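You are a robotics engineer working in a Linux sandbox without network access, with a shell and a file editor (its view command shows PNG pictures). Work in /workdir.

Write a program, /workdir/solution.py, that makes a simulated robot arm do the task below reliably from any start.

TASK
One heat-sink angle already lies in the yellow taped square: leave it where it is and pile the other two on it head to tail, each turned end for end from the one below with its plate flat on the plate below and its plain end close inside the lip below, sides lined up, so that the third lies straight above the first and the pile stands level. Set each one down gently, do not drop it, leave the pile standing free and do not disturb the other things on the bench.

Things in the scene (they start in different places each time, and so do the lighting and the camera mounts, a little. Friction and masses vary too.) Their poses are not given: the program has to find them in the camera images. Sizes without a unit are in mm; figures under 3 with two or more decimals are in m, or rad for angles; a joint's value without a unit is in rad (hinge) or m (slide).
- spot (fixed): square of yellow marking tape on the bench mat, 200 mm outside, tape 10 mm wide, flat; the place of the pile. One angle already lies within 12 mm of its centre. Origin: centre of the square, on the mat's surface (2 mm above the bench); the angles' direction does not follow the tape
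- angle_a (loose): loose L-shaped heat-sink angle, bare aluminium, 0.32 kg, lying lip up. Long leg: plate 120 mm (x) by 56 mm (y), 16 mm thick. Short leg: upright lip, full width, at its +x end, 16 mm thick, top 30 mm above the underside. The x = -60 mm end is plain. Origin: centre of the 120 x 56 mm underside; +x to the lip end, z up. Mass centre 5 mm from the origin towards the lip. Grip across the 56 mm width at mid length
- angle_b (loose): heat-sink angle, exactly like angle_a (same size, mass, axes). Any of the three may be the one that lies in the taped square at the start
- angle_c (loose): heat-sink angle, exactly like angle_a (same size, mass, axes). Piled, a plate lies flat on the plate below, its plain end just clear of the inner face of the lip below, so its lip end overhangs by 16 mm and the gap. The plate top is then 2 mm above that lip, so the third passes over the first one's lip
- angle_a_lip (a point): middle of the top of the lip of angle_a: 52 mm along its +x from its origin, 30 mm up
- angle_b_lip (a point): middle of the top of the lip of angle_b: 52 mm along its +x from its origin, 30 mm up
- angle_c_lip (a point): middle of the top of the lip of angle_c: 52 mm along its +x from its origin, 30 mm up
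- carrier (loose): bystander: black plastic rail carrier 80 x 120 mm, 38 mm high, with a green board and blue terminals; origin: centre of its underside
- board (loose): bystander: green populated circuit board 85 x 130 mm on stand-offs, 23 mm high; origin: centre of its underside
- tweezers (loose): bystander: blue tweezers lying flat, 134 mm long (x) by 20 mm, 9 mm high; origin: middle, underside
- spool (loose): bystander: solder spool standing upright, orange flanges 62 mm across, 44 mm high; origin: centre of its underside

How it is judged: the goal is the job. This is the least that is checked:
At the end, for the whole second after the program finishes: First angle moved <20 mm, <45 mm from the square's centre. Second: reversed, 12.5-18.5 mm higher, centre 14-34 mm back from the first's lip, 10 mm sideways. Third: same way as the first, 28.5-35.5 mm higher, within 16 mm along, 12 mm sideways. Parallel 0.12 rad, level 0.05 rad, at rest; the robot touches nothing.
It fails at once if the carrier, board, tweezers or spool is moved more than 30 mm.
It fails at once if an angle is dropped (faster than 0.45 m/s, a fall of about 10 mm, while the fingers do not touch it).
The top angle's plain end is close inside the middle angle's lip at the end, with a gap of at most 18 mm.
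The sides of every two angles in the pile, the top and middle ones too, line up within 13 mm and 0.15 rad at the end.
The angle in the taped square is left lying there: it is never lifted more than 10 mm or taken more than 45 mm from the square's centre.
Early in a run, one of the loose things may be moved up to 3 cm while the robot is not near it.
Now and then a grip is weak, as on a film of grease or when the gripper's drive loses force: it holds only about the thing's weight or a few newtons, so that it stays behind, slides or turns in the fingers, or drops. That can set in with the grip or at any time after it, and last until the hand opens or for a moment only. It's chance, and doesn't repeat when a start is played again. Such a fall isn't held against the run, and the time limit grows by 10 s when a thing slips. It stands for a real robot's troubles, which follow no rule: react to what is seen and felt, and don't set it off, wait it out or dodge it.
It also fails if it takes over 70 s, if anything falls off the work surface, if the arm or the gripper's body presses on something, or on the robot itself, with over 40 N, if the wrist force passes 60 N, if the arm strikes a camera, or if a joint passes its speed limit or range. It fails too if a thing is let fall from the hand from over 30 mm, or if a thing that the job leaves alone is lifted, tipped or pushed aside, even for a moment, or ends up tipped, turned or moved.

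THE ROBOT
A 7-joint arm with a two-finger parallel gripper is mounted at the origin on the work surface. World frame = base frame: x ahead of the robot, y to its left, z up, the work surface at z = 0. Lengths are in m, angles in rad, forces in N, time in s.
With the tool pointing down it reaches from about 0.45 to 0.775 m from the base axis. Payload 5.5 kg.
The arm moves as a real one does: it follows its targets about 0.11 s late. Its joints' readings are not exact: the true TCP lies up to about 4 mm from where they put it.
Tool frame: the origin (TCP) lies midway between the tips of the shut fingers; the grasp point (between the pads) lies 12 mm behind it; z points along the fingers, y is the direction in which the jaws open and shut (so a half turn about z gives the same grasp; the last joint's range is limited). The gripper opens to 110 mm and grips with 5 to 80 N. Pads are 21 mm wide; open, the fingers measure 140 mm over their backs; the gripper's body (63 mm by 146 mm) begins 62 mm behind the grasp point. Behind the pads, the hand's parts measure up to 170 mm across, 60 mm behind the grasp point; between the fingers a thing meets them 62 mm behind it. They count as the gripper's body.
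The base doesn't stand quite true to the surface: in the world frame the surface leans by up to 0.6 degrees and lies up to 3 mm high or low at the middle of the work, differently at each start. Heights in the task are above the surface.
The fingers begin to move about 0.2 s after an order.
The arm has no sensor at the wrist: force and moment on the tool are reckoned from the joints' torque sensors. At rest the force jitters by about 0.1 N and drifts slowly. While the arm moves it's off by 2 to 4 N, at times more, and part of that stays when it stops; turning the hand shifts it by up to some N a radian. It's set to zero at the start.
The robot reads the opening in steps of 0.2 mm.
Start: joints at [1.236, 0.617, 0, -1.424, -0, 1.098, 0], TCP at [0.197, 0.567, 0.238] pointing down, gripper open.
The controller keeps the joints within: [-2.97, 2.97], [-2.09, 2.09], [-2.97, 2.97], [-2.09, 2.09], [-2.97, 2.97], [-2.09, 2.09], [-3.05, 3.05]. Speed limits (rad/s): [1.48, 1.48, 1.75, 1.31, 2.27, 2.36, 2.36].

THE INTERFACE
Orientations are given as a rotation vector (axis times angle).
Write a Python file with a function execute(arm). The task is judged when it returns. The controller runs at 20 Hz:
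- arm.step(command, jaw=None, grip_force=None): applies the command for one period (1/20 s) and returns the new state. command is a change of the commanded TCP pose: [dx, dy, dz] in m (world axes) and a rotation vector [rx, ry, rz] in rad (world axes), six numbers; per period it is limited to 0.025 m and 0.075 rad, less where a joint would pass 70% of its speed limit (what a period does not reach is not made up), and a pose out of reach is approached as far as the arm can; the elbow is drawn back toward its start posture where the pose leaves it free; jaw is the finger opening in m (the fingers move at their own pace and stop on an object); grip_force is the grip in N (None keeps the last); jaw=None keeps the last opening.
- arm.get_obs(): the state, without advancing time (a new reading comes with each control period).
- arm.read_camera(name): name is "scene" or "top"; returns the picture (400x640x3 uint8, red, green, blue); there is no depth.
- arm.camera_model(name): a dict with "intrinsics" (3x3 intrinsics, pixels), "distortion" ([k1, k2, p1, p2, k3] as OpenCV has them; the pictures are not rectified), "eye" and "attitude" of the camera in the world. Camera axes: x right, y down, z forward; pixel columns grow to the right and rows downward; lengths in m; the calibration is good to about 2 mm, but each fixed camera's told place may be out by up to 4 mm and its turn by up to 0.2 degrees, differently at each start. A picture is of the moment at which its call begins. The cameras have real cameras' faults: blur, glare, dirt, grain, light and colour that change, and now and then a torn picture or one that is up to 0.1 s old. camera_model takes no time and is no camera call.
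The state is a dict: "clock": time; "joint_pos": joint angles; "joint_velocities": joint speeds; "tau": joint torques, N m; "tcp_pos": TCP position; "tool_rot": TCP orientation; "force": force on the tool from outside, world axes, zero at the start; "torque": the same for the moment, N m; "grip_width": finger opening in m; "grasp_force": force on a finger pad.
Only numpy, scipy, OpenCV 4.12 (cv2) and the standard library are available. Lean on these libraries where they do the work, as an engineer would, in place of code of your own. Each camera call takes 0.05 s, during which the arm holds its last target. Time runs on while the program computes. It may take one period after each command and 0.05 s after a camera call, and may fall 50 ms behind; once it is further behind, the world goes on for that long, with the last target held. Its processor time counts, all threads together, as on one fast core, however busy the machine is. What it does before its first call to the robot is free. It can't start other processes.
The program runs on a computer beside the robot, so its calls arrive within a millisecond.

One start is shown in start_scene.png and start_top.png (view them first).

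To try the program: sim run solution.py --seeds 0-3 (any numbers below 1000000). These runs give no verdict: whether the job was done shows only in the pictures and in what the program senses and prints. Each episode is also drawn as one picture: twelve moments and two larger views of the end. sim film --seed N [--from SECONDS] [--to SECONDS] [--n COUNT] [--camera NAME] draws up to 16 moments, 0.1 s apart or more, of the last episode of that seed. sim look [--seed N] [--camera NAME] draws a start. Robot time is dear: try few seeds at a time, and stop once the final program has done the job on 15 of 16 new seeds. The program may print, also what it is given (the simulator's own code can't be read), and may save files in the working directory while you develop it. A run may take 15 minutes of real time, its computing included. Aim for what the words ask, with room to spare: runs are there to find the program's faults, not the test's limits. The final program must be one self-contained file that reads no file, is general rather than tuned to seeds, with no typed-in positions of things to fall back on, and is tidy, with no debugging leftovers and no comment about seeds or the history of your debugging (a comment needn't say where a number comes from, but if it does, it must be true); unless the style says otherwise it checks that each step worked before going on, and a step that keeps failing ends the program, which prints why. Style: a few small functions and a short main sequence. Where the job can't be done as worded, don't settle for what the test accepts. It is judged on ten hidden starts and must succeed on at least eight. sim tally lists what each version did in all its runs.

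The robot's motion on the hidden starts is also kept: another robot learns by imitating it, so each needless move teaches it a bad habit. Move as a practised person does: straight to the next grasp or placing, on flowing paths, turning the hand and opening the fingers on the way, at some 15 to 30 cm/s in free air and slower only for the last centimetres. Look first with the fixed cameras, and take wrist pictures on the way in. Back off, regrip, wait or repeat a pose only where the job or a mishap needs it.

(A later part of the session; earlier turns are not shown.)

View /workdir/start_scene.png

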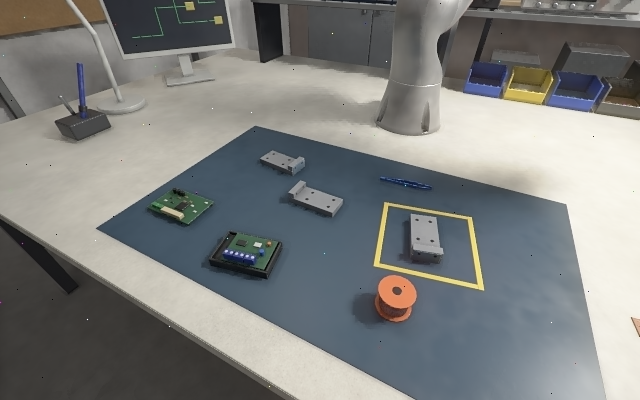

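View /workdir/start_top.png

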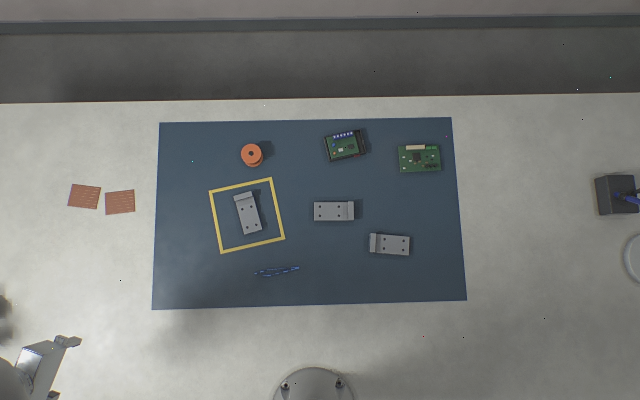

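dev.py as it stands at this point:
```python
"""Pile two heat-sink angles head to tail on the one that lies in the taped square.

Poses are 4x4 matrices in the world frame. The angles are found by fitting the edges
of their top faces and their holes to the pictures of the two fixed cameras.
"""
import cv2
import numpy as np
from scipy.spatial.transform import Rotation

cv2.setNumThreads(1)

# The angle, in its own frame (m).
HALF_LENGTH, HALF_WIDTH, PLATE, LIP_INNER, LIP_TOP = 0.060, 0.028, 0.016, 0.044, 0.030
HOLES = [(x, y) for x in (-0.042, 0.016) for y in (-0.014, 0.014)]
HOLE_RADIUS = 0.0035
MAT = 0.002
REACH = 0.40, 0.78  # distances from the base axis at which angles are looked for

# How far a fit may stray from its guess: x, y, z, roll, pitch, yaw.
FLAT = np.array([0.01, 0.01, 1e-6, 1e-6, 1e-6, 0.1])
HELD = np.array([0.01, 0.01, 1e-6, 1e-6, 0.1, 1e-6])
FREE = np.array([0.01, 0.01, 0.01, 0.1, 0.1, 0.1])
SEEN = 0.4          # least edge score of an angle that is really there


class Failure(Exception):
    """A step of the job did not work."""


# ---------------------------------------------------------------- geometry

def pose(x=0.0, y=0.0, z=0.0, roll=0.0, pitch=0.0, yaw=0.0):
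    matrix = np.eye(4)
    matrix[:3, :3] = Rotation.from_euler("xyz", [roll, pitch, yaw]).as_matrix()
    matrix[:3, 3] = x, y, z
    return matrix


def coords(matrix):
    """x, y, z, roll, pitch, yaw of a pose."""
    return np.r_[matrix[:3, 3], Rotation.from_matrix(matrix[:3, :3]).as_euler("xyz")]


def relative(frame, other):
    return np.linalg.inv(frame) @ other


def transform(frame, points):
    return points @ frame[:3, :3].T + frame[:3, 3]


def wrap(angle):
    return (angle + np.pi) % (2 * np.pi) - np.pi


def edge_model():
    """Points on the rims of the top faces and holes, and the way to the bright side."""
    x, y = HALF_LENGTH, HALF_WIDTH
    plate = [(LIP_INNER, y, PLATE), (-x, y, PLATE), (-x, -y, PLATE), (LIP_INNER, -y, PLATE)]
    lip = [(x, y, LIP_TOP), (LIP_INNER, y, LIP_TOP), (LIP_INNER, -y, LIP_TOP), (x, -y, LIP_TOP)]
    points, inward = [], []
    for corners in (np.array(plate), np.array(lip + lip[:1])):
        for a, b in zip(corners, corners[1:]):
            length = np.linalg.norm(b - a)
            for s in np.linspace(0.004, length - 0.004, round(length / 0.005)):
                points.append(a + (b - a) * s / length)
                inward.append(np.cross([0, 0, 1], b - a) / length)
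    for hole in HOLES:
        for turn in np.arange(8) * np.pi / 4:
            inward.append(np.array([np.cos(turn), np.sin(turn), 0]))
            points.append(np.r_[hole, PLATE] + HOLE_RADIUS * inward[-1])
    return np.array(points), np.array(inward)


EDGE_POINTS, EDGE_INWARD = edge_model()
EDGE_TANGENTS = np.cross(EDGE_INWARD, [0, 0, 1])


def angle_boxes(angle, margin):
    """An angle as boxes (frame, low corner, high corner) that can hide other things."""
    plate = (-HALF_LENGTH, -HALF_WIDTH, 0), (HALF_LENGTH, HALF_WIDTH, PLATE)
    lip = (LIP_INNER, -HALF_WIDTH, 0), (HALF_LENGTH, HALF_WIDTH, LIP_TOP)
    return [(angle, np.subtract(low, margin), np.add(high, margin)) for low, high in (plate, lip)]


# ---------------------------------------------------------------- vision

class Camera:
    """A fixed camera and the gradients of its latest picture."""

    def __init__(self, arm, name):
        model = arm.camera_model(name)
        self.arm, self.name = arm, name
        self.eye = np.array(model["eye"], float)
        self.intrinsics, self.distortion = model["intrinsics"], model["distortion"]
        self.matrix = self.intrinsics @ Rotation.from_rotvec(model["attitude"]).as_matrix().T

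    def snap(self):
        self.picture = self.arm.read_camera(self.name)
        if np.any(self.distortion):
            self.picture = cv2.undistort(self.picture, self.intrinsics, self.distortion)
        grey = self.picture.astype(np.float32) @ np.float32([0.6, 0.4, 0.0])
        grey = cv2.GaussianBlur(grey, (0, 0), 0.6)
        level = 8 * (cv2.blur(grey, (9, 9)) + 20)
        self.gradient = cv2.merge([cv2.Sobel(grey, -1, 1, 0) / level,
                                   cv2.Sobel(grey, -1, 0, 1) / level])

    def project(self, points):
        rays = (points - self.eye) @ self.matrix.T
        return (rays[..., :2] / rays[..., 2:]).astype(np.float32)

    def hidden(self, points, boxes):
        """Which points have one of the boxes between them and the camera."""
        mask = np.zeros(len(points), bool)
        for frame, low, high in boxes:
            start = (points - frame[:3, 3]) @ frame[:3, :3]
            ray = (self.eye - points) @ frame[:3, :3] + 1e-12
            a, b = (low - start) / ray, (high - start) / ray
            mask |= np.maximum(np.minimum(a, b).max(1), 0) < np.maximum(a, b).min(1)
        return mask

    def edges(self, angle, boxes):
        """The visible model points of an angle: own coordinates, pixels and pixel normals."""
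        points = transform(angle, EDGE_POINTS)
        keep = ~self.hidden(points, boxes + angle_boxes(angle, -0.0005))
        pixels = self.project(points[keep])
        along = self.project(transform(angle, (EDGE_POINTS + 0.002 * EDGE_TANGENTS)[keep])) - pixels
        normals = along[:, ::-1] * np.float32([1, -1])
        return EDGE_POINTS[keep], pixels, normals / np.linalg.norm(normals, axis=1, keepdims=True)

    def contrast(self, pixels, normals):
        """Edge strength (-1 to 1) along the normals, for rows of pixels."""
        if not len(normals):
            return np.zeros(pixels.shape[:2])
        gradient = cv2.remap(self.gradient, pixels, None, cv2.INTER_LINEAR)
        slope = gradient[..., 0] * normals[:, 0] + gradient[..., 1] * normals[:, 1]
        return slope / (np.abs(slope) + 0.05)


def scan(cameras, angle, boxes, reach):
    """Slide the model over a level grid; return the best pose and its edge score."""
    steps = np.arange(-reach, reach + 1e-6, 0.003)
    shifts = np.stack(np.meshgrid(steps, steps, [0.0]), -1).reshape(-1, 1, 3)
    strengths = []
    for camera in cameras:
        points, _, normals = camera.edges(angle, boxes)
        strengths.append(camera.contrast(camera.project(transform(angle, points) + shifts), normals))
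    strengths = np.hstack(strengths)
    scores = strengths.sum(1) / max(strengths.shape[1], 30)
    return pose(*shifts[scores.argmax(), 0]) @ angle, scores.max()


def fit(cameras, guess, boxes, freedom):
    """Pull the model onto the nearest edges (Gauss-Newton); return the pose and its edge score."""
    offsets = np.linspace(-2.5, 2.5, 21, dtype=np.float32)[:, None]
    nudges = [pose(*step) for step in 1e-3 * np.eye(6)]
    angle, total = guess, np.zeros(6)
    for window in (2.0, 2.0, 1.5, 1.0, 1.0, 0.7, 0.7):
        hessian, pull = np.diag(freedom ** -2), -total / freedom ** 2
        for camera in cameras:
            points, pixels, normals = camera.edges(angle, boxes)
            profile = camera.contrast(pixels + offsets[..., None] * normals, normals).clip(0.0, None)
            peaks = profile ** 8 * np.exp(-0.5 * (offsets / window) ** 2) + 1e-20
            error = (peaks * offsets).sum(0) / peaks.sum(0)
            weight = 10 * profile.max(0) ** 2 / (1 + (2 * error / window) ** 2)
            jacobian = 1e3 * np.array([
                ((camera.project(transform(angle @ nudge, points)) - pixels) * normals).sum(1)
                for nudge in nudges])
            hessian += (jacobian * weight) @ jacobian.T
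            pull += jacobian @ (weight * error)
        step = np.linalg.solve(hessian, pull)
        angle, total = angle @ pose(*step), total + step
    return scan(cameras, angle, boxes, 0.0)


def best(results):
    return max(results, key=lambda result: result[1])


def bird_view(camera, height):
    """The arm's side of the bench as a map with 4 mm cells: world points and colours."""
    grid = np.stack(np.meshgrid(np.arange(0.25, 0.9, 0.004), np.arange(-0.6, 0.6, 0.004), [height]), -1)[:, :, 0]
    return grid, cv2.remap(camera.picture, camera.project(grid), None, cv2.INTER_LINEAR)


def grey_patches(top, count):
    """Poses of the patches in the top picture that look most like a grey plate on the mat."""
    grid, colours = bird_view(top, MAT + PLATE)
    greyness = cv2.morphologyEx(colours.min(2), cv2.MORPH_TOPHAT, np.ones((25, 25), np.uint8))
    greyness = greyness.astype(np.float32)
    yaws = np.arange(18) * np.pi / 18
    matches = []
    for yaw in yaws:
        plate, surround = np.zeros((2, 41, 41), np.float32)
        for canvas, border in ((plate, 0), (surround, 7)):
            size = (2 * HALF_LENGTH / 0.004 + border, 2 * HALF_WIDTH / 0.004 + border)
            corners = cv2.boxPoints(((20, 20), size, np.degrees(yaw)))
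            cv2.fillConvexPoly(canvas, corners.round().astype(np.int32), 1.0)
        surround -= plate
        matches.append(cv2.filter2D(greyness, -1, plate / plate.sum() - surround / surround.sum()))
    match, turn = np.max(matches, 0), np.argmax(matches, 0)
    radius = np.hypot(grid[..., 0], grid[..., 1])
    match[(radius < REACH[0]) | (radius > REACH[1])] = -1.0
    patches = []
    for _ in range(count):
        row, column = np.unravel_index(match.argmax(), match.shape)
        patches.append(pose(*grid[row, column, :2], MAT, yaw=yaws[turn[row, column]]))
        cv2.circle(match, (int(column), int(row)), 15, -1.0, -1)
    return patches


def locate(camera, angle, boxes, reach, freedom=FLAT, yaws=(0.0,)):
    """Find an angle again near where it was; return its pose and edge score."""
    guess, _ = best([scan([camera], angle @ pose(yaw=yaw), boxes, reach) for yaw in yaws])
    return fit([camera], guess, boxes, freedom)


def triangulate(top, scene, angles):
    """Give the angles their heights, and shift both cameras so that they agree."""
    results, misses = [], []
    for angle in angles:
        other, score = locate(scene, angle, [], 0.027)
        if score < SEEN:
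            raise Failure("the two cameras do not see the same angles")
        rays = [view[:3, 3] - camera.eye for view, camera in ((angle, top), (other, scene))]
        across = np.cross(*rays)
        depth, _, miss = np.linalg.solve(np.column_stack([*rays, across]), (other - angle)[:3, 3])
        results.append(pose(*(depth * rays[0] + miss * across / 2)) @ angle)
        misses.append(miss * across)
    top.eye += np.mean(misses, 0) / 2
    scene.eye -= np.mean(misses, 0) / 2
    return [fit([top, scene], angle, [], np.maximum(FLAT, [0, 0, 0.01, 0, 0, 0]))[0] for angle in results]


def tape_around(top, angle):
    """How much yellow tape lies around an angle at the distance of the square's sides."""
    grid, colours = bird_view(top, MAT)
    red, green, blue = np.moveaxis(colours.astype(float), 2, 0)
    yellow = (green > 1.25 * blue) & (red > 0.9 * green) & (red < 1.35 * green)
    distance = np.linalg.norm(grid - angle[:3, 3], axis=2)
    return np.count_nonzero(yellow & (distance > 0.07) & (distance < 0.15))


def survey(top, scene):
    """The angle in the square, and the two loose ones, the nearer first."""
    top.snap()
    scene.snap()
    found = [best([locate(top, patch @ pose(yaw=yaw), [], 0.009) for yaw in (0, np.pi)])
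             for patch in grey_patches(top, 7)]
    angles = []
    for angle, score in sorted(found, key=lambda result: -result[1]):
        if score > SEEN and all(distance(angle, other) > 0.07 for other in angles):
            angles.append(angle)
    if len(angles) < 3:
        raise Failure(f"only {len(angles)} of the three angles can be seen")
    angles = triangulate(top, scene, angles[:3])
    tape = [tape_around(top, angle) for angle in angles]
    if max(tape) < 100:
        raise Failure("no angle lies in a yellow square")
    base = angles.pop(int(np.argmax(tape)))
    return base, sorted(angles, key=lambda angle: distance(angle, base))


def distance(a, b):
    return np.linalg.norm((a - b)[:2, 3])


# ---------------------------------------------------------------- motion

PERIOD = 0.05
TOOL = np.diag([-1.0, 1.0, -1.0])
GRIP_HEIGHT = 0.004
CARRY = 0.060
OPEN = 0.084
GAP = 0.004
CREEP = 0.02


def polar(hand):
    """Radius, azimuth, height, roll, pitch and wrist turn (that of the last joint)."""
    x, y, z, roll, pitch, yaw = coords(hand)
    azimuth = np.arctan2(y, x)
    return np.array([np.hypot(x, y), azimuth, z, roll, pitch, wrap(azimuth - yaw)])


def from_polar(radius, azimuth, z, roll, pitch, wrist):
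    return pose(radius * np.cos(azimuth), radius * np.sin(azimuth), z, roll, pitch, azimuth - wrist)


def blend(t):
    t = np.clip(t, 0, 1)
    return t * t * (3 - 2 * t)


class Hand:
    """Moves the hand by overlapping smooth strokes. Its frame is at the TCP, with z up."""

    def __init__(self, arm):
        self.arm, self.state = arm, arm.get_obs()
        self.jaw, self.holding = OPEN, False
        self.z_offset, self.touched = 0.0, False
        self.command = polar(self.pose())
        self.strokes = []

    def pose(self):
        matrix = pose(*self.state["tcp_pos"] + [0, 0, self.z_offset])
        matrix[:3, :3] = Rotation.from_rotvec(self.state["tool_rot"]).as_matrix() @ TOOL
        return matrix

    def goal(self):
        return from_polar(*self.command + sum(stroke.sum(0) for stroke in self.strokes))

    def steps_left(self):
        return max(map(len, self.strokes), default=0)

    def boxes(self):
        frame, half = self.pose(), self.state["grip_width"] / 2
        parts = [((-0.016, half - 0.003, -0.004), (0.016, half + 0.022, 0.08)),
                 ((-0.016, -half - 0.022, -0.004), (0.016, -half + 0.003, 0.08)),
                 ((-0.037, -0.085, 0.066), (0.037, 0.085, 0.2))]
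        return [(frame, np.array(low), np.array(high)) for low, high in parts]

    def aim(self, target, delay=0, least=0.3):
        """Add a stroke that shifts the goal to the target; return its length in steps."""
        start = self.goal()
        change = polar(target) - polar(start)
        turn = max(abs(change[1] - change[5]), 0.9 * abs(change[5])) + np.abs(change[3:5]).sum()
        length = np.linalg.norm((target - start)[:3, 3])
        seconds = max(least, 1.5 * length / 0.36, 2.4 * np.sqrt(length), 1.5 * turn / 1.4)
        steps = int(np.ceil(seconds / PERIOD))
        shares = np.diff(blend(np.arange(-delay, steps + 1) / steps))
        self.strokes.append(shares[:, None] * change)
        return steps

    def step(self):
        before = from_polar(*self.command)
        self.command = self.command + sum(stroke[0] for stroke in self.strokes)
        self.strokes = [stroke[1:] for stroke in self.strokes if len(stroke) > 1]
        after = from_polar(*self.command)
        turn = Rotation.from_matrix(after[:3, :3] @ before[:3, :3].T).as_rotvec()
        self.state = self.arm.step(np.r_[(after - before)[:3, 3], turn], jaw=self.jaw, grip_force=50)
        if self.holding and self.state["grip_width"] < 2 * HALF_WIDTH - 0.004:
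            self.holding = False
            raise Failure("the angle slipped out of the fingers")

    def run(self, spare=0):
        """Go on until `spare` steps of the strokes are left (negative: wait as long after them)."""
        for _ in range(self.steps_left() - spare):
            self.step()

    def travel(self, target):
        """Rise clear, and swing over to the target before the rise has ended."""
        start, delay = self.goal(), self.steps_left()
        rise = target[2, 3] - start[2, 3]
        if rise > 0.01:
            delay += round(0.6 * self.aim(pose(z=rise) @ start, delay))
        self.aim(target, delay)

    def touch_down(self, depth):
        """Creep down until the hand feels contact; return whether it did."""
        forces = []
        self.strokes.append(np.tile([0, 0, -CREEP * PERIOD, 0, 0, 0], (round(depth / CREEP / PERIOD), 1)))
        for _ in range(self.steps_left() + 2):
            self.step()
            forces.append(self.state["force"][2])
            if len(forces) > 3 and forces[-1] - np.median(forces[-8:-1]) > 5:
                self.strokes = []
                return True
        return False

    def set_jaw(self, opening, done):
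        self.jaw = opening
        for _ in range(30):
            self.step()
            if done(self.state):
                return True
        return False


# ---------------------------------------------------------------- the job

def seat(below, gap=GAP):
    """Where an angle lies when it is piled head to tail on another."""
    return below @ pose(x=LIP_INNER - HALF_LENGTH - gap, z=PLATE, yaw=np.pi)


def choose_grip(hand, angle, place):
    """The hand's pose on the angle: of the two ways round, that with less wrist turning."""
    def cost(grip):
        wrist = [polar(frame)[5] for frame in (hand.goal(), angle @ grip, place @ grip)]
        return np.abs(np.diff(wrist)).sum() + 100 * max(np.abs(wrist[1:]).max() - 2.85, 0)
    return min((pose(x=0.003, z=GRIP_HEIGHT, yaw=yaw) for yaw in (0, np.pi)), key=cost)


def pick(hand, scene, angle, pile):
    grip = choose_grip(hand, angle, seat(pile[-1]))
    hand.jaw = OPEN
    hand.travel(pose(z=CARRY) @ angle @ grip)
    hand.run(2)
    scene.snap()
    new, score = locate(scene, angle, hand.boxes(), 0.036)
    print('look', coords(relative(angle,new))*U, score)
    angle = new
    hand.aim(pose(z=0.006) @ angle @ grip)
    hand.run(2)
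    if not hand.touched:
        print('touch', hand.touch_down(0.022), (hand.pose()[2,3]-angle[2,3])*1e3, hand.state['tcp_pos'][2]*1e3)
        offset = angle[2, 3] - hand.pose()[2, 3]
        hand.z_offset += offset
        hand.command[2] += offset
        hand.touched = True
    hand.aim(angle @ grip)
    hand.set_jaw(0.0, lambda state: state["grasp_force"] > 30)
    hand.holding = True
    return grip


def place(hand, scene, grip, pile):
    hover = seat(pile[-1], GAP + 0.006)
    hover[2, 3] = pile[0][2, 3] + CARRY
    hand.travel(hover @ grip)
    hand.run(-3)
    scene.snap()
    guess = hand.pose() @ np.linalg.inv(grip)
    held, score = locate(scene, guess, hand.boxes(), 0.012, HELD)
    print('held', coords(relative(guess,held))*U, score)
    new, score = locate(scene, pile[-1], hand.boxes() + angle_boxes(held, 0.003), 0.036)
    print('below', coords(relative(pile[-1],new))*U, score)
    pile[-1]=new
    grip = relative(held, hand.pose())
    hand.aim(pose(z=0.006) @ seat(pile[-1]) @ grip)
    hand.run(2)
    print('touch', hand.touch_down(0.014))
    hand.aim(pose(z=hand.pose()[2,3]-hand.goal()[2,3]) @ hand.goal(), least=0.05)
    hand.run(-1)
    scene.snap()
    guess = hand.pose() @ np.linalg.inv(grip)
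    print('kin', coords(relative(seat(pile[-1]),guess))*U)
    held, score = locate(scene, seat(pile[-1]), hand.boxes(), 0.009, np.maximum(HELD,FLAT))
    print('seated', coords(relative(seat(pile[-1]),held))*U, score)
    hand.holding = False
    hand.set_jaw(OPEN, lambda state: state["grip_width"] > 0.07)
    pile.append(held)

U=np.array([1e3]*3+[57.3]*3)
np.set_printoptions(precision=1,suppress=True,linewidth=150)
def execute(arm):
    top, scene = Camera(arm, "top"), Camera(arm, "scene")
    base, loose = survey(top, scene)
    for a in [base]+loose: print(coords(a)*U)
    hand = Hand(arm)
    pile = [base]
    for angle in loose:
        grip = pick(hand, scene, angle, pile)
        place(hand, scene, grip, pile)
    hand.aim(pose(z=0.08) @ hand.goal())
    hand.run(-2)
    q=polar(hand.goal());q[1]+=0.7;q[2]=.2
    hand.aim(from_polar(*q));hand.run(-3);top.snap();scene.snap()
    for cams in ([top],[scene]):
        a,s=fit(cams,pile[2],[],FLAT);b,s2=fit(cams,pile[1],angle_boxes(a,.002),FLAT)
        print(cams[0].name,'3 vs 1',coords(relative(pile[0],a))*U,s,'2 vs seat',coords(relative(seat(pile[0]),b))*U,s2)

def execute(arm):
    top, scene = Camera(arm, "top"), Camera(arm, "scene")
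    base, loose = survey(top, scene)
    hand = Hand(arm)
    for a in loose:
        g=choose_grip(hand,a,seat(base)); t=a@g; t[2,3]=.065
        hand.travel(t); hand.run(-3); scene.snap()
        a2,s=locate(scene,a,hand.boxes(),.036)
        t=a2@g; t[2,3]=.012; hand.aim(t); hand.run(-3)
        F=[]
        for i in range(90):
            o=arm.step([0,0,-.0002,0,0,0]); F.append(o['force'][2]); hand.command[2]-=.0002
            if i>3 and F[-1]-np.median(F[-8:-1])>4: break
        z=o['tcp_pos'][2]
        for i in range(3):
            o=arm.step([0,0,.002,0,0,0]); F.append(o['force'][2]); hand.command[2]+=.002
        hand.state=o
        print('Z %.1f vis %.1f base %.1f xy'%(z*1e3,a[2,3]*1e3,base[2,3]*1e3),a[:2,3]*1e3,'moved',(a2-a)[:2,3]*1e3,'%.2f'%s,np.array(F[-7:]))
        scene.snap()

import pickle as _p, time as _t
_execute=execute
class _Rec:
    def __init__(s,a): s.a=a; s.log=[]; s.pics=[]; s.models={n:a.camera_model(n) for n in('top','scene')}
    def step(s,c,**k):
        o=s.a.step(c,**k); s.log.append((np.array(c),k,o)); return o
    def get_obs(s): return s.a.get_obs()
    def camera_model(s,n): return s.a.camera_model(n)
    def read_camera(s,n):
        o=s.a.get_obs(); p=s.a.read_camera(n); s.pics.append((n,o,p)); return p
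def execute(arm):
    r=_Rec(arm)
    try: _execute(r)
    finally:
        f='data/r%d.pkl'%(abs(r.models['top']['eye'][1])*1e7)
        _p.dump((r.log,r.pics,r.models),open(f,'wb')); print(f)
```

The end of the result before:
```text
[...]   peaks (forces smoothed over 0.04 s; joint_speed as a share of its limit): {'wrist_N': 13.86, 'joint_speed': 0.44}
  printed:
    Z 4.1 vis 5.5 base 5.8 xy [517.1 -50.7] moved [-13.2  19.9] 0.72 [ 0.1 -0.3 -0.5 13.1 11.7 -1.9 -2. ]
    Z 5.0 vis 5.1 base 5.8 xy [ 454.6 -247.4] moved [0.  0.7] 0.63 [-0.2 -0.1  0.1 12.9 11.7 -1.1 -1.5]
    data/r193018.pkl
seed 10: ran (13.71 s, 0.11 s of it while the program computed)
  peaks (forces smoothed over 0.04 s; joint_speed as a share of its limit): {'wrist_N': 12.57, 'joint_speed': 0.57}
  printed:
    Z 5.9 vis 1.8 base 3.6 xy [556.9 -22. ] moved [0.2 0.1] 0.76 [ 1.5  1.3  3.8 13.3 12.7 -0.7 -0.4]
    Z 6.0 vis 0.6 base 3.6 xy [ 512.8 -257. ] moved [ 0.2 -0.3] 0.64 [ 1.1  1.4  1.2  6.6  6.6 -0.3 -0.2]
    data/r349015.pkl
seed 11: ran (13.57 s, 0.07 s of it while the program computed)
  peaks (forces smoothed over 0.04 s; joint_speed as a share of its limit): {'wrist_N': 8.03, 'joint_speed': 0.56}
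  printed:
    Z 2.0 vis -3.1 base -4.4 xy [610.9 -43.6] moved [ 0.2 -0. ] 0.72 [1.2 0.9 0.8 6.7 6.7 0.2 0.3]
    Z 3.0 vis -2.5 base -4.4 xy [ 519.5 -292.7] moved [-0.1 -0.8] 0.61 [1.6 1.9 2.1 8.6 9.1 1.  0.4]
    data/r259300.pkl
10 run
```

```bash
cd /workdir; cat > solution.py <<'E'
"""Pile two heat-sink angles head to tail on the one that lies in the taped square.

Angles are found by fitting the rims of their top faces and holes to the pictures. Both
cameras survey the bench; the scene camera, which sees under the hand, guides each grasp
and measures the held angle against the pile. Poses are 4x4 matrices; units are m, rad, N, s.
"""
from itertools import product

import cv2
import numpy as np
from scipy.spatial.transform import Rotation

cv2.setNumThreads(1)

# The angle, in its own frame.
HALF_LENGTH, HALF_WIDTH, PLATE, LIP_INNER, LIP_TOP = 0.060, 0.028, 0.016, 0.044, 0.030
MASS_CENTRE = 0.005
HOLES, HOLE_RADIUS = list(product((-0.042, 0.016), (-0.014, 0.014))), 0.0035

# Vision.
MAT = 0.002             # nominal height of the mat
REACH = 0.40, 0.78      # distances from the base axis at which angles are looked for
CELL = 0.004            # cell size of the bird's-eye map
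SEEN = 0.42             # least edge score of an angle that is really there
# How far a fit may stray from its guess: x, y, z, roll, pitch, yaw.
FLAT = np.array([0.01, 0.01, 1e-6, 1e-6, 1e-6, 0.1])
LEVEL = np.array([0.01, 0.01, 0.01, 1e-6, 1e-6, 0.1])
HELD = np.array([0.01, 0.01, 1e-6, 1e-6, 0.1, 0.003])
FREE = np.array([0.01, 0.01, 0.01, 0.1, 0.1, 0.1])

# Motion.
PERIOD = 0.05
SPEED, TURN_RATE, CREEP = 0.28, 1.35, 0.007
WRIST_RANGE = 2.95
TOOL = np.diag([-1.0, 1.0, -1.0])   # from the tool frame to the hand frame, which has z up
TIP_READING = 0.003     # the TCP reads about this high when the fingertips reach a surface
GRIP_HEIGHT = 0.006     # fingertips above the underside of a held angle
CARRY = 0.060           # underside of a carried angle above the mat
OPEN = 0.084
FIRM, LIGHT = 30.0, 12.0    # a light grip yields before the stiff arm can press hard
GAP = 0.004             # between a plain end and the lip below
TRIES = 4


class Failure(Exception):
    """A step of the job did not work."""


# ---------------------------------------------------------------- geometry

def pose(x=0.0, y=0.0, z=0.0, roll=0.0, pitch=0.0, yaw=0.0):
    matrix = np.eye(4)
    matrix[:3, :3] = Rotation.from_euler("xyz", [roll, pitch, yaw]).as_matrix()
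    matrix[:3, 3] = x, y, z
    return matrix


def coords(frame):
    """x, y, z, roll, pitch, yaw of a pose."""
    return np.r_[frame[:3, 3], Rotation.from_matrix(frame[:3, :3]).as_euler("xyz")]


def relative(frame, other):
    return np.linalg.inv(frame) @ other


def transform(frame, points):
    return points @ frame[:3, :3].T + frame[:3, 3]


def distance(a, b):
    return np.linalg.norm((a - b)[:2, 3])


def at_height(frame, z):
    return pose(z=z - frame[2, 3]) @ frame


def seat(below, gap=GAP):
    """Where an angle lies when it is piled head to tail on another."""
    return below @ pose(x=LIP_INNER - HALF_LENGTH - gap, z=PLATE, yaw=np.pi)


def is_seated(angle, below, slack=1.0):
    error = coords(relative(seat(below), angle))
    return np.all(np.abs(error) < slack * np.array([0.003, 0.003, 0.004, 0.04, 0.04, 0.04]))


def boxes_of(angles, margin=0.002):
    """Angles as boxes: (frame, low corner, high corner)."""
    plate = (-HALF_LENGTH, -HALF_WIDTH, 0), (HALF_LENGTH, HALF_WIDTH, PLATE)
    lip = (LIP_INNER, -HALF_WIDTH, 0), (HALF_LENGTH, HALF_WIDTH, LIP_TOP)
    return [(angle, np.subtract(low, margin), np.add(high, margin))
            for angle in angles for low, high in (plate, lip)]


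def blocked(starts, ends, boxes):
    """Which of the straight lines from the starts to the ends meet one of the boxes."""
    mask = np.zeros(len(starts), bool)
    for frame, low, high in boxes:
        start = (starts - frame[:3, 3]) @ frame[:3, :3]
        line = (ends - starts) @ frame[:3, :3] + 1e-12
        a, b = (low - start) / line, (high - start) / line
        mask |= np.minimum(a, b).max(1).clip(0) < np.maximum(a, b).min(1).clip(None, 1)
    return mask


def edge_model():
    """Points on the rims of the top faces and holes, and their tangents (bright side left)."""
    x, y = HALF_LENGTH, HALF_WIDTH
    plate = [(LIP_INNER, y, PLATE), (-x, y, PLATE), (-x, -y, PLATE), (LIP_INNER, -y, PLATE)]
    lip = [(x, y, LIP_TOP), (LIP_INNER, y, LIP_TOP), (LIP_INNER, -y, LIP_TOP), (x, -y, LIP_TOP)]
    points, tangents = [], []
    for corners in (np.array(plate), np.array(lip + lip[:1])):
        for a, b in zip(corners, corners[1:]):
            length = np.linalg.norm(b - a)
            for along in np.linspace(0.004, length - 0.004, round(length / 0.005)):
                tangents.append((b - a) / length)
                points.append(a + along * tangents[-1])
    for (x, y), turn in product(HOLES, np.arange(8) * np.pi / 4):
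        tangents.append((np.sin(turn), -np.cos(turn), 0))
        points.append((x + HOLE_RADIUS * np.cos(turn), y + HOLE_RADIUS * np.sin(turn), PLATE))
    return np.array(points), np.array(tangents)


EDGE_POINTS, EDGE_TANGENTS = edge_model()


# ---------------------------------------------------------------- vision

class Camera:
    """A fixed camera and its latest picture."""

    def __init__(self, arm, name):
        model = arm.camera_model(name)
        self.arm, self.name = arm, name
        self.eye = np.array(model["eye"], float)
        self.intrinsics, self.distortion = model["intrinsics"], model["distortion"]
        self.matrix = self.intrinsics @ Rotation.from_rotvec(model["attitude"]).as_matrix().T
        self.picture = self.gradient = None

    def snap(self):
        self.picture = self.arm.read_camera(self.name)
        if np.any(self.distortion):
            self.picture = cv2.undistort(self.picture, self.intrinsics, self.distortion)
        grey = cv2.transform(self.picture.astype(np.float32), np.float32([[0.6, 0.4, 0.0]]))
        grey = cv2.GaussianBlur(grey, (0, 0), 0.6)
        level = 8 * (cv2.blur(grey, (9, 9)) + 20)
        self.gradient = cv2.merge([cv2.Sobel(grey, -1, 1, 0) / level,
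                                   cv2.Sobel(grey, -1, 0, 1) / level])

    def project(self, points):
        rays = (points - self.eye) @ self.matrix.T
        return (rays[..., :2] / rays[..., 2:]).astype(np.float32)

    def edges(self, angle, boxes):
        """The model points that no box hides: own coordinates, pixels and pixel normals."""
        points = transform(angle, EDGE_POINTS)
        keep = ~blocked(points, self.eye, boxes + boxes_of([angle], -0.0005))
        pixels = self.project(points[keep])
        along = self.project(transform(angle, (EDGE_POINTS + 0.002 * EDGE_TANGENTS)[keep])) - pixels
        normals = along[:, ::-1] * np.float32([1, -1])
        return EDGE_POINTS[keep], pixels, normals / np.linalg.norm(normals, axis=1, keepdims=True)

    def contrast(self, pixels, normals):
        """Edge strength (-1 to 1) along the normals, for rows of pixels."""
        if not len(normals):
            return np.zeros(pixels.shape[:2])
        gradient = cv2.remap(self.gradient, pixels, None, cv2.INTER_LINEAR)
        slope = gradient[..., 0] * normals[:, 0] + gradient[..., 1] * normals[:, 1]
        return slope / (np.abs(slope) + 0.05)

    def bird_view(self, height):
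        """The bench ahead of the arm as a map: world points and their colours."""
        axes = np.arange(0.25, 0.9, CELL), np.arange(-0.6, 0.6, CELL), [height]
        grid = np.stack(np.meshgrid(*axes), -1)[:, :, 0]
        return grid, cv2.remap(self.picture, self.project(grid), None, cv2.INTER_LINEAR)


def ranked(results):
    return sorted(results, key=lambda result: -result[1])


def scan(cameras, angle, boxes, reach):
    """Slide the model over a level grid; return the best pose and its edge score."""
    steps = np.arange(-reach, reach + 1e-6, 0.003)
    shifts = np.stack(np.meshgrid(steps, steps, [0.0]), -1).reshape(-1, 1, 3)
    strengths = []
    for camera in cameras:
        points, _, normals = camera.edges(angle, boxes)
        strengths.append(camera.contrast(camera.project(transform(angle, points) + shifts), normals))
    strengths = np.hstack(strengths)
    scores = strengths.sum(1) / max(strengths.shape[1], 25)
    return pose(*shifts[scores.argmax(), 0]) @ angle, scores.max()


def fit(cameras, guess, boxes, freedom):
    """Pull the model onto the nearest edges (Gauss-Newton); return the pose and its edge score."""
    offsets = np.linspace(-2.5, 2.5, 21, dtype=np.float32)[:, None]
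    nudges = [pose(*step) for step in 1e-3 * np.eye(6)]
    angle, total = guess, np.zeros(6)
    for window in (2.0, 2.0, 1.5, 1.0, 1.0, 0.7, 0.7):
        hessian, pull = np.diag(freedom ** -2), -total / freedom ** 2
        for camera in cameras:
            points, pixels, normals = camera.edges(angle, boxes)
            profile = camera.contrast(pixels + offsets[..., None] * normals, normals).clip(0)
            peaks = profile ** 8 * np.exp(-0.5 * (offsets / window) ** 2) + 1e-20
            error = (peaks * offsets).sum(0) / peaks.sum(0)
            weight = 10 * profile.max(0) ** 2 / (1 + (2 * error / window) ** 2)
            nudged = np.array([camera.project(transform(angle @ nudge, points)) for nudge in nudges])
            jacobian = 1e3 * ((nudged - pixels) * normals).sum(2)
            hessian += (jacobian * weight) @ jacobian.T
            pull += jacobian @ (weight * error)
        step = np.linalg.solve(hessian, pull)
        angle, total = angle @ pose(*step), total + step
    return scan(cameras, angle, boxes, 0.0)


def locate(camera, guesses, boxes, reach, freedom=FLAT):
    """Fit the model near the best of the guesses; return the pose and its edge score."""
    guess, _ = ranked(scan([camera], guess, boxes, reach) for guess in guesses)[0]
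    return fit([camera], guess, boxes, freedom)


def look(camera, angle, boxes, reach, held=False):
    """Find an angle again in a new picture. A surprise has to show in two pictures."""
    turns = [np.eye(4)]
    for _ in range(TRIES):
        camera.snap()
        found, score = locate(camera, [angle @ turn for turn in turns], boxes, reach, HELD if held else FLAT)
        if score > SEEN:
            if distance(found, angle) < 0.004 and abs(coords(relative(angle, found))[4]) < 0.03:
                return found
            angle = found
        turns = ([pose(pitch=pitch) for pitch in np.arange(-5, 6) * 0.1] if held else
                 [pose(yaw=yaw) for yaw in np.arange(-2, 3) * 0.12])
    raise Failure("an angle is not to be seen where it should be")


def grey_patches(top, count):
    """Poses of the patches in the top picture that look most like a grey plate on the mat."""
    grid, colours = top.bird_view(MAT + PLATE)
    greyness = cv2.morphologyEx(colours.min(2), cv2.MORPH_TOPHAT, np.ones((25, 25), np.uint8))
    yaws, matches = np.arange(18) * np.pi / 18, []
    for yaw in yaws:
        plate, surround = np.zeros((2, 41, 41), np.float32)
        for canvas, border in ((plate, 0), (surround, 7)):
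            size = 2 * HALF_LENGTH / CELL + border, 2 * HALF_WIDTH / CELL + border
            corners = cv2.boxPoints(((20, 20), size, np.degrees(yaw)))
            cv2.fillConvexPoly(canvas, corners.round().astype(np.int32), 1.0)
        surround -= plate
        matches.append(cv2.filter2D(greyness, cv2.CV_32F, plate / plate.sum() - surround / surround.sum()))
    match, turn = np.max(matches, 0), np.argmax(matches, 0)
    radius = np.hypot(grid[..., 0], grid[..., 1])
    match[(radius < REACH[0]) | (radius > REACH[1])] = -1.0
    patches = []
    for _ in range(count):
        row, column = np.unravel_index(match.argmax(), match.shape)
        patches.append(pose(*grid[row, column, :2], MAT, yaw=yaws[turn[row, column]]))
        cv2.circle(match, (int(column), int(row)), 15, -1.0, -1)
    return patches


def triangulate(top, scene, angles):
    """Give the angles their heights, and shift both cameras so that they agree."""
    points, misses = [], []
    for angle in angles:
        other, score = locate(scene, [angle], [], 0.033)
        rays = [view[:3, 3] - camera.eye for view, camera in ((angle, top), (other, scene))]
        across = np.cross(*rays)
        depth, _, miss = np.linalg.solve(np.column_stack([*rays, across]), (other - angle)[:3, 3])
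        points.append(pose(*(depth * rays[0] + miss * across / 2)) @ angle)
        misses.append(miss * across)
        if score < SEEN or np.linalg.norm(misses[-1] - misses[0]) > 0.005 or abs((points[-1] - points[0])[2, 3]) > 0.007:
            raise Failure("the two cameras do not agree on the angles")
    top.eye += np.mean(misses, 0) / 2
    scene.eye -= np.mean(misses, 0) / 2
    return [fit([top, scene], angle, [], LEVEL)[0] for angle in points]


def tape_around(top, angle):
    """How many cells of yellow tape lie at the square's distance around an angle."""
    grid, colours = top.bird_view(MAT)
    red, green, blue = np.moveaxis(colours.astype(float), 2, 0)
    yellow = (green > 1.2 * blue) & (red > 0.9 * green) & (red < 1.35 * green)
    radius = np.linalg.norm(grid - angle[:3, 3], axis=2)
    return np.count_nonzero(yellow & (radius > 0.07) & (radius < 0.15))


def survey(top, scene):
    """The angle in the square, then the two loose ones, the nearer first."""
    top.snap()
    scene.snap()
    angles = []
    for angle, score in ranked(ranked(locate(top, [patch @ pose(yaw=yaw)], [], 0.009) for yaw in (0, np.pi))[0]
                               for patch in grey_patches(top, 7)):
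        if score > SEEN and all(distance(angle, other) > 0.07 for other in angles):
            angles.append(angle)
    if len(angles) < 3:
        raise Failure(f"only {len(angles)} of the three angles can be seen")
    angles = triangulate(top, scene, angles[:3])
    base = max(angles, key=lambda angle: tape_around(top, angle))
    if tape_around(top, base) < 100:
        raise Failure("no angle lies in a yellow square")
    return sorted(angles, key=lambda angle: distance(angle, base))


def find_fallen(top, scene, last, known, floor):
    """Search both pictures around a pose for an angle that may lie askew, or on the others."""
    top.snap()
    scene.snap()
    x, y, _, _, _, yaw = coords(last)
    starts = [pose(x + dx, y + dy, floor + PLATE / 2, yaw=yaw + turn)
              for dx, dy, turn in product((-0.06, 0, 0.06), (-0.06, 0, 0.06), np.arange(-9, 10) * 0.1)]
    sightings = [angle for angle, _ in ranked(scan([top], start, [], 0.03) for start in starts)]
    guesses = []
    for angle in [angle for angle in sightings if is_new(angle, known)][:5]:
        ray = (top.eye - angle[:3, 3]) / (top.eye - angle[:3, 3])[2]
        guesses += [pose(*ray * (rise - PLATE / 2)) @ angle @ pose(roll=roll, pitch=pitch) for rise, roll, pitch in
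                    product(np.arange(5) * PLATE / 2, (-0.3, 0, 0.3), np.arange(-2, 3) * 0.14)]
    guesses = ranked(scan([top, scene], guess, [], 0.003) for guess in guesses)[:10]
    for angle, score in ranked(fit([top, scene], guess, [], FREE) for guess, _ in guesses):
        if score > SEEN and is_new(angle, known):
            return angle
    raise Failure("the fallen angle cannot be found lying lip up")


def is_new(angle, known):
    """Whether a pose can be that of an angle other than the known ones."""
    return all(distance(angle, other) > 0.03 or angle[:3, 0] @ other[:3, 0] < 0.9 for other in known)


# ---------------------------------------------------------------- motion

def polar(hand):
    """Radius, azimuth, height, roll, pitch, and the turn of the last joint."""
    x, y, z, roll, pitch, yaw = coords(hand)
    azimuth = np.arctan2(y, x)
    return np.array([np.hypot(x, y), azimuth, z, roll, pitch, (azimuth - yaw + np.pi) % (2 * np.pi) - np.pi])


def from_polar(radius, azimuth, z, roll, pitch, wrist):
    return pose(radius * np.cos(azimuth), radius * np.sin(azimuth), z, roll, pitch, azimuth - wrist)


def speed_profile(length, turn):
    """The share of a stroke for each period: smooth ramps around a steady speed."""
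    ramp = np.clip(1.3 * np.sqrt(length + 0.1 * turn), 0.08, 0.45)
    steps = int(np.ceil((ramp + max(ramp, length / SPEED, turn / TURN_RATE)) / PERIOD))
    times = (np.arange(steps) + 0.5) * PERIOD
    speeds = np.sin(np.pi / 2 * np.minimum(np.minimum(times, times[::-1]) / ramp, 1)) ** 2
    return speeds / speeds.sum()


class Hand:
    """Moves the hand by overlapping strokes, in polar coordinates about the arm's base.

    Heights are those that the cameras see: `z_offset` is added to the arm's own readings.
    """

    def __init__(self, arm, z_offset):
        self.arm, self.state, self.z_offset = arm, arm.get_obs(), z_offset
        self.jaw, self.force, self.holding = OPEN, FIRM, False
        self.command, self.strokes = polar(self.pose()), []

    def pose(self):
        frame = pose(*self.state["tcp_pos"] + [0, 0, self.z_offset])
        frame[:3, :3] = Rotation.from_rotvec(self.state["tool_rot"]).as_matrix() @ TOOL
        return frame

    def goal(self):
        return from_polar(*self.command + sum(stroke.sum(0) for stroke in self.strokes))

    def steps_left(self):
        return max(map(len, self.strokes), default=0)

    def boxes(self):
        """The fingers and the gripper's body, with a margin."""
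        half = self.state["grip_width"] / 2
        parts = [((-0.016, half - 0.003, -0.004), (0.016, half + 0.020, 0.08)),
                 ((-0.016, -half - 0.020, -0.004), (0.016, -half + 0.003, 0.08)),
                 ((-0.037, -0.080, 0.068), (0.037, 0.080, 0.2))]
        return [(self.pose(), np.array(low), np.array(high)) for low, high in parts]

    def aim(self, target, overlap=np.inf):
        """Add a stroke to the target, which begins `overlap` steps before the others end."""
        start, end = polar(self.goal()), polar(target)
        end[5] = np.clip(end[5], -WRIST_RANGE, WRIST_RANGE)
        change = end - start
        length = np.linalg.norm(change[:3] * [1, (start[0] + end[0]) / 2, 1])
        turn = np.hypot(max(abs(change[1] - change[5]), 0.9 * abs(change[5])), np.hypot(*change[3:5]))
        wait = np.zeros(max(self.steps_left() - overlap, 0))
        self.strokes.append(np.r_[wait, speed_profile(length, turn)][:, None] * change)

    def travel(self, target):
        """Rise to the target's height, and swing over to it as the rise ends."""
        if target[2, 3] > self.goal()[2, 3] + 0.005:
            self.aim(at_height(self.goal(), target[2, 3]))
        self.aim(target, overlap=5)

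    def descend(self, target):
        """Finish lining up above the target while starting down to it."""
        self.aim(at_height(target, self.goal()[2, 3]))
        self.aim(target, overlap=5)

    def step(self):
        before = from_polar(*self.command)
        self.command = self.command + sum(stroke[0] for stroke in self.strokes)
        self.strokes = [stroke[1:] for stroke in self.strokes if len(stroke) > 1]
        after = from_polar(*self.command)
        turn = Rotation.from_matrix(after[:3, :3] @ before[:3, :3].T).as_rotvec()
        self.state = self.arm.step(np.r_[(after - before)[:3, 3], turn], jaw=self.jaw, grip_force=self.force)
        if self.holding and self.state["grip_width"] < 2 * HALF_WIDTH - 0.004:
            self.holding = False
            self.strokes = [np.outer([0.75, 0.5, 0.25], sum((stroke[0] for stroke in self.strokes), np.zeros(6)))]
            raise Failure("the angle slipped out of the fingers")

    def run(self, spare=0):
        """Step until `spare` steps of the strokes are left (negative: as many past their end)."""
        for _ in range(self.steps_left() - spare):
            self.step()

    def touch_down(self, target):
        """Lower the held angle, creeping from just above the target until contact is felt."""
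        self.force = LIGHT
        self.descend(pose(z=0.003) @ target)
        approach = self.steps_left()
        creep = np.r_[np.zeros(approach - 1), np.full(round(0.009 / CREEP / PERIOD), -CREEP * PERIOD)]
        self.strokes.append(np.outer(creep, [0, 0, 1, 0, 0, 0]))
        forces = [self.state["force"][2]]
        for count in range(self.steps_left()):
            self.step()
            forces.append(self.state["force"][2])
            if forces[-1] - np.median(forces[-9:-1]) > (4 if count > approach else 8):
                self.strokes = [np.array([polar(self.pose()) - self.command]) * [0, 0, 1, 0, 0, 0]]
                return self.run(-1)
        raise Failure("the angle met nothing to rest on")

    def move_jaw(self, opening, done):
        """Order an opening and step until `done`, given the width and the pad force, holds."""
        self.jaw = opening
        for _ in range(30):
            self.step()
            if done(self.state["grip_width"], self.state["grasp_force"]):
                return
        raise Failure("the fingers do not follow their order")

    def grasp(self):
        self.force = FIRM
        self.move_jaw(0.0, lambda width, force: width < 2 * HALF_WIDTH + 0.0015 and (force > 0.5 or width < 0.05))
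        self.holding = True
        self.step()

    def release(self):
        self.holding = False
        self.move_jaw(OPEN, lambda width, _: width > 2 * HALF_WIDTH + 0.012)


def height_offset(angles):
    """The mat's height to the cameras less that to the arm, which lies nearer the nominal one."""
    return 2 / 3 * (np.mean([angle[2, 3] for angle in angles]) - MAT) - TIP_READING


# ---------------------------------------------------------------- the job

def choose_grip(hand, angle, below):
    """The hand's pose on the angle: of the two ways round, that with less turning of the wrist.

    The wrist may fall a little short at the grasp, where the closing fingers turn the angle.
    """
    def cost(grip):
        wrist = np.array([polar(frame)[5] for frame in (hand.goal(), angle @ grip, seat(below) @ grip)])
        return np.abs(np.diff(wrist)).sum() + (np.abs(wrist) > WRIST_RANGE - 0.05) @ [0, 10, 100]
    return min((pose(x=MASS_CENTRE, z=GRIP_HEIGHT, yaw=yaw) for yaw in (0, np.pi)), key=cost)


def pick(hand, scene, angle, pile):
    """Grasp an angle, looking at it again on the way in; return its pose and the grip."""
    grip = choose_grip(hand, angle, pile[-1])
    hand.travel(at_height(angle, pile[0][2, 3] + CARRY) @ grip)
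    hand.run(4)
    angle = look(scene, angle, hand.boxes(), 0.036)
    hand.descend(angle @ pose(roll=-coords(angle)[3]) @ grip)
    hand.run(2)
    hand.grasp()
    return angle, grip


def place(hand, scene, grip, pile):
    """Carry the held angle over the pile, measure both, set it down and let go; return its pose."""
    hand.travel(at_height(seat(pile[-1]), pile[0][2, 3] + CARRY) @ grip)
    hand.run(-2)
    held = look(scene, hand.goal() @ np.linalg.inv(grip), hand.boxes(), 0.018, held=True)
    pile[-1] = look(scene, pile[-1], hand.boxes() + boxes_of([held], 0.003), 0.036)
    for _ in range(TRIES):
        if abs(coords(held)[4]) > 0.45:
            raise Failure("the angle has turned too far in the fingers")
        hand.touch_down(seat(pile[-1]) @ relative(held, hand.goal()))
        held = look(scene, seat(pile[-1]), hand.boxes(), 0.012, held=True)
        if is_seated(held, pile[-1]):
            hand.release()
            return held
        rise = pose(z=0.006 + 2 * HALF_LENGTH * abs(coords(held)[4]))
        hand.force = FIRM
        hand.aim(rise @ hand.goal())
        hand.run()
        held = rise @ held
    raise Failure("the angle does not come to lie on the one below")


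def execute(arm):
    top, scene = Camera(arm, "top"), Camera(arm, "scene")
    base, *loose = survey(top, scene)
    hand, pile = Hand(arm, height_offset([base] + loose)), [base]
    for angle in loose:
        angle, grip = pick(hand, scene, angle, pile)
        pile.append(place(hand, scene, grip, pile))
    hand.aim(pose(z=0.08) @ hand.goal())
    hand.run(-2)
E
sed -i 's/overlap=np.inf/overlap=1000/' solution.py
cat > dbg.py <<'E'

U=np.array([1e3]*3+[57.3]*3)
np.set_printoptions(precision=1,suppress=True,linewidth=150)
_G={}
_look=look
def look(camera,angle,boxes,reach,**k):
    t=camera.arm.get_obs()['clock']; n=len(camera.arm.pics)
    f=_look(camera,angle,boxes,reach,**k)
    print('  t%.1f look'%t,k,coords(relative(angle,f))*U,'s%.2f n%d pics%d'%(scan([camera],f,boxes,0)[1],len(camera.edges(f,boxes)[0]),len(camera.arm.pics)-n))
    return f
_td=Hand.touch_down
def td(s,t,*a):
    _G['hand']=s; r=_td(s,t,*a); print('  touch dz %.1f'%((s.pose()-t)[2,3]*1e3),'F',s.state['force']); return r
Hand.touch_down=td
_place=place
def place(hand,scene,grip,pile,*a):
    _G['pile']=pile;_G['scene']=scene
    return _place(hand,scene,grip,pile,*a)
_survey=survey
def survey(top,scene):
    _G['top']=top; r=_survey(top,scene); _G['base']=r[0]; return r
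_ex0=execute
def execute(arm):
    _ex0(arm); print('done at %.1f'%arm.get_obs()['clock'])
    hand,pile,top,scene=[_G[k] for k in('hand','pile','top','scene')]
    if len(pile)<3: return
    q=polar(hand.goal());q[1]+=0.6;q[2]=.2
    hand.aim(from_polar(*q));hand.run(-2);top.snap();scene.snap()
    for cams in ([top],[scene]):
        a,s=fit(cams,pile[2],[],FLAT);b,s2=fit(cams,pile[1],boxes_of([a]),FLAT)
        print(cams[0].name,'3 vs 1',coords(relative(pile[0],a))*U,'%.2f'%s,'2 vs seat',coords(relative(seat(pile[0]),b))*U,'%.2f'%s2)
E
cat solution.py dbg.py rec.py > dev.py; sim run dev.py --seeds 0-3
```

```text
seed 0: ran (19.85 s, 0.05 s of it while the program computed)
  peaks (forces smoothed over 0.04 s; joint_speed as a share of its limit): {'wrist_N': 10.8, 'joint_speed': 0.53}
  printed:
      t3.1 look {} [ 0.1 -0.2  0.   0.  -0.   0. ] s0.78 n90 pics1
      t6.0 look {'held': True} [-1.9 -3.3 -0.   0.  -0.1 -0. ] s0.60 n51 pics1
      t6.0 look {} [-15.5   5.    0.   -0.    0.    0.8] s0.70 n57 pics2
      touch dz 0.1 F [-1.9 -0.1  5.8]
      t7.3 look {'held': True} [ 0.5  1.   0.  -0.  -0.6 -0. ] s0.70 n50 pics1
      t10.2 look {} [ 0.4  1.6  0.  -0.   0.  -2.5] s0.50 n82 pics1
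      t14.2 look {'held': True} [ 0.5  2.1  0.  -0.   1.2  0. ] s0.77 n48 pics1
      t14.2 look {} [-0.2 -1.3 -0.   0.   0.   0.8] s0.45 n61 pics1
      touch dz -0.5 F [ -5.2 -14.4   8.6]
      t15.3 look {'held': True} [ 0.7 -0.2 -0.  -0.   1.1  0. ] s0.81 n48 pics1
    done at 16.6
    top 3 vs 1 [-0.1  1.  31.8  0.   1.6  2.1] 0.67 2 vs seat [ 1.5  0.8  0.   0.  -0.6 -0.1] 0.68
    scene 3 vs 1 [ 0.6  1.2 31.8  0.   1.6  1.4] 0.77 2 vs seat [ 0.4 -0.9 -0.  -0.  -0.5  0.9] 0.70
    data/r388199.pkl
seed 1: stopped at 6.97 s: the program stopped with an error, or used up its computing time (6.97 s, 0.07 s of it while the program computed)
  peaks (forces smoothed over 0.04 s; joint_speed as a share of its limit): {'wrist_N': 4.56, 'joint_speed': 0.57}
  printed:
    Traceback (most recent call last):
      File "/workdir/dev.py", line 564, in execute
        try: _execute(r)
             ~~~~~~~~^^^
      File "/workdir/dev.py", line 543, in execute
        _ex0(arm); print('done at %.1f'%arm.get_obs()['clock'])
        ~~~~^^^^^
      File "/workdir/dev.py", line 517, in execute
        pile.append(place(hand, scene, grip, pile))
                    ~~~~~^^^^^^^^^^^^^^^^^^^^^^^^^
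      File "/workdir/dev.py", line 537, in place
        return _place(hand,scene,grip,pile,*a)
      File "/workdir/dev.py", line 494, in place
        pile[-1] = look(scene, pile[-1], hand.boxes() + boxes_of([held], 0.003), 0.036)
                   ~~~~^^^^^^^^^^^^^^^^^^^^^^^^^^^^^^^^^^^^^^^^^^^^^^^^^^^^^^^^^^^^^^^^
      File "/workdir/dev.py", line 527, in look
        f=_look(camera,angle,boxes,reach,**k)
      File "/workdir/dev.py", line 237, in look
        raise Failure("an angle is not to be seen where it should be")
    program.Failure: an angle is not to be seen where it should be
      t3.4 look {} [ 0.2  0.   0.  -0.   0.   0. ] s0.70 n111 pics1
      t6.6 look {'held': True} [ -6.9 -15.1  -2.8  -0.    8.9  -0. ] s0.49 n39 pics3
    data/r217816.pkl
seed 2: stopped at 15.30 s: the program stopped with an error, or used up its computing time (15.3 s, 0.05 s of it while the program computed)
  peaks (forces smoothed over 0.04 s; joint_speed as a share of its limit): {'wrist_N': 8.9, 'joint_speed': 0.38}
  printed:
    Traceback (most recent call last):
      File "/workdir/dev.py", line 564, in execute
        try: _execute(r)
             ~~~~~~~~^^^
      File "/workdir/dev.py", line 543, in execute
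        _ex0(arm); print('done at %.1f'%arm.get_obs()['clock'])
        ~~~~^^^^^
      File "/workdir/dev.py", line 517, in execute
        pile.append(place(hand, scene, grip, pile))
                    ~~~~~^^^^^^^^^^^^^^^^^^^^^^^^^
      File "/workdir/dev.py", line 537, in place
        return _place(hand,scene,grip,pile,*a)
      File "/workdir/dev.py", line 494, in place
        pile[-1] = look(scene, pile[-1], hand.boxes() + boxes_of([held], 0.003), 0.036)
                   ~~~~^^^^^^^^^^^^^^^^^^^^^^^^^^^^^^^^^^^^^^^^^^^^^^^^^^^^^^^^^^^^^^^^
      File "/workdir/dev.py", line 527, in look
        f=_look(camera,angle,boxes,reach,**k)
      File "/workdir/dev.py", line 237, in look
        raise Failure("an angle is not to be seen where it should be")
    program.Failure: an angle is not to be seen where it should be
      t3.1 look {} [-0.2 -0.1  0.   0.   0.   0.4] s0.74 n87 pics1
      t6.8 look {'held': True} [-5.2  2.3  0.  -0.  -1.2 -0.1] s0.71 n67 pics2
      t7.0 look {} [11.3 25.4  0.   0.   0.  -0.2] s0.76 n75 pics2
      touch dz -0.3 F [-1.9  0.9  5.1]
      t8.4 look {'held': True} [ 0.2  0.4 -0.   0.   0.5 -0.1] s0.76 n68 pics1
      t11.2 look {} [-1.4 -0.3  0.  -0.  -0.   0.2] s0.65 n90 pics1
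      t15.0 look {'held': True} [ 6.  -2.3 -0.1 -0.   1.7 -0.1] s0.71 n66 pics2
    data/r128652.pkl
seed 3: ran (22.51 s, 0.06 s of it while the program computed)
  peaks (forces smoothed over 0.04 s; joint_speed as a share of its limit): {'wrist_N': 16.66, 'joint_speed': 0.53}
  printed:
      t3.4 look {} [-0.5  0.1  0.  -0.  -0.   0.2] s0.74 n86 pics1
      t6.6 look {'held': True} [ 0.6  1.8 -0.   0.  -0.4  0. ] s0.72 n63 pics1
      t6.6 look {} [-0.2 -0.3  0.   0.   0.   0.3] s0.76 n77 pics1
      touch dz -0.7 F [-0.6 -2.5  4.5]
      t7.9 look {'held': True} [-0.6  0.7  0.   0.   0.7 -0. ] s0.76 n63 pics1
      t10.4 look {} [-0.2 -0.2  0.   0.   0.   0.1] s0.56 n82 pics1
      t14.0 look {'held': True} [-0.3 -1.5 -0.  -0.   2.2  0.1] s0.60 n55 pics2
      t14.1 look {} [-22.6   9.6  -0.2   0.   -0.   -0.7] s0.46 n57 pics2
      touch dz -0.7 F [-0.4 -3.1  3.5]
      t15.5 look {'held': True} [-0.4  0.1 -0.   0.   2.9  0. ] s0.59 n55 pics2
      touch dz -0.6 F [-2.  -2.8  2.4]
      t16.8 look {'held': True} [-0.5 -0.2  0.   0.   2.9  0. ] s0.61 n56 pics2
      touch dz -0.5 F [-0.9 -2.3  7. ]
      t18.1 look {'held': True} [ 1.2 -0.3 -0.   0.   1.7  0. ] s0.59 n65 pics1
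    done at 19.3
    top 3 vs 1 [ 24.7 -10.8  32.3   0.    1.   -0.9] 0.65 2 vs seat [-21.5   0.9   0.    0.    0.7   0.4] 0.58
    scene 3 vs 1 [ 24.1 -10.8  32.3   0.    1.   -0.4] 0.70 2 vs seat [-23.3  10.3   0.   -0.    0.7  -0.7] -0.12
    data/r249085.pkl
seed 0 drawn, picture: /workdir/pics/film_23_0.png
seed 1 drawn, picture: /workdir/pics/film_23_1.png
seed 2 drawn, picture: /workdir/pics/film_23_2.png
seed 3 drawn, picture: /workdir/pics/film_23_3.png
4 run
```

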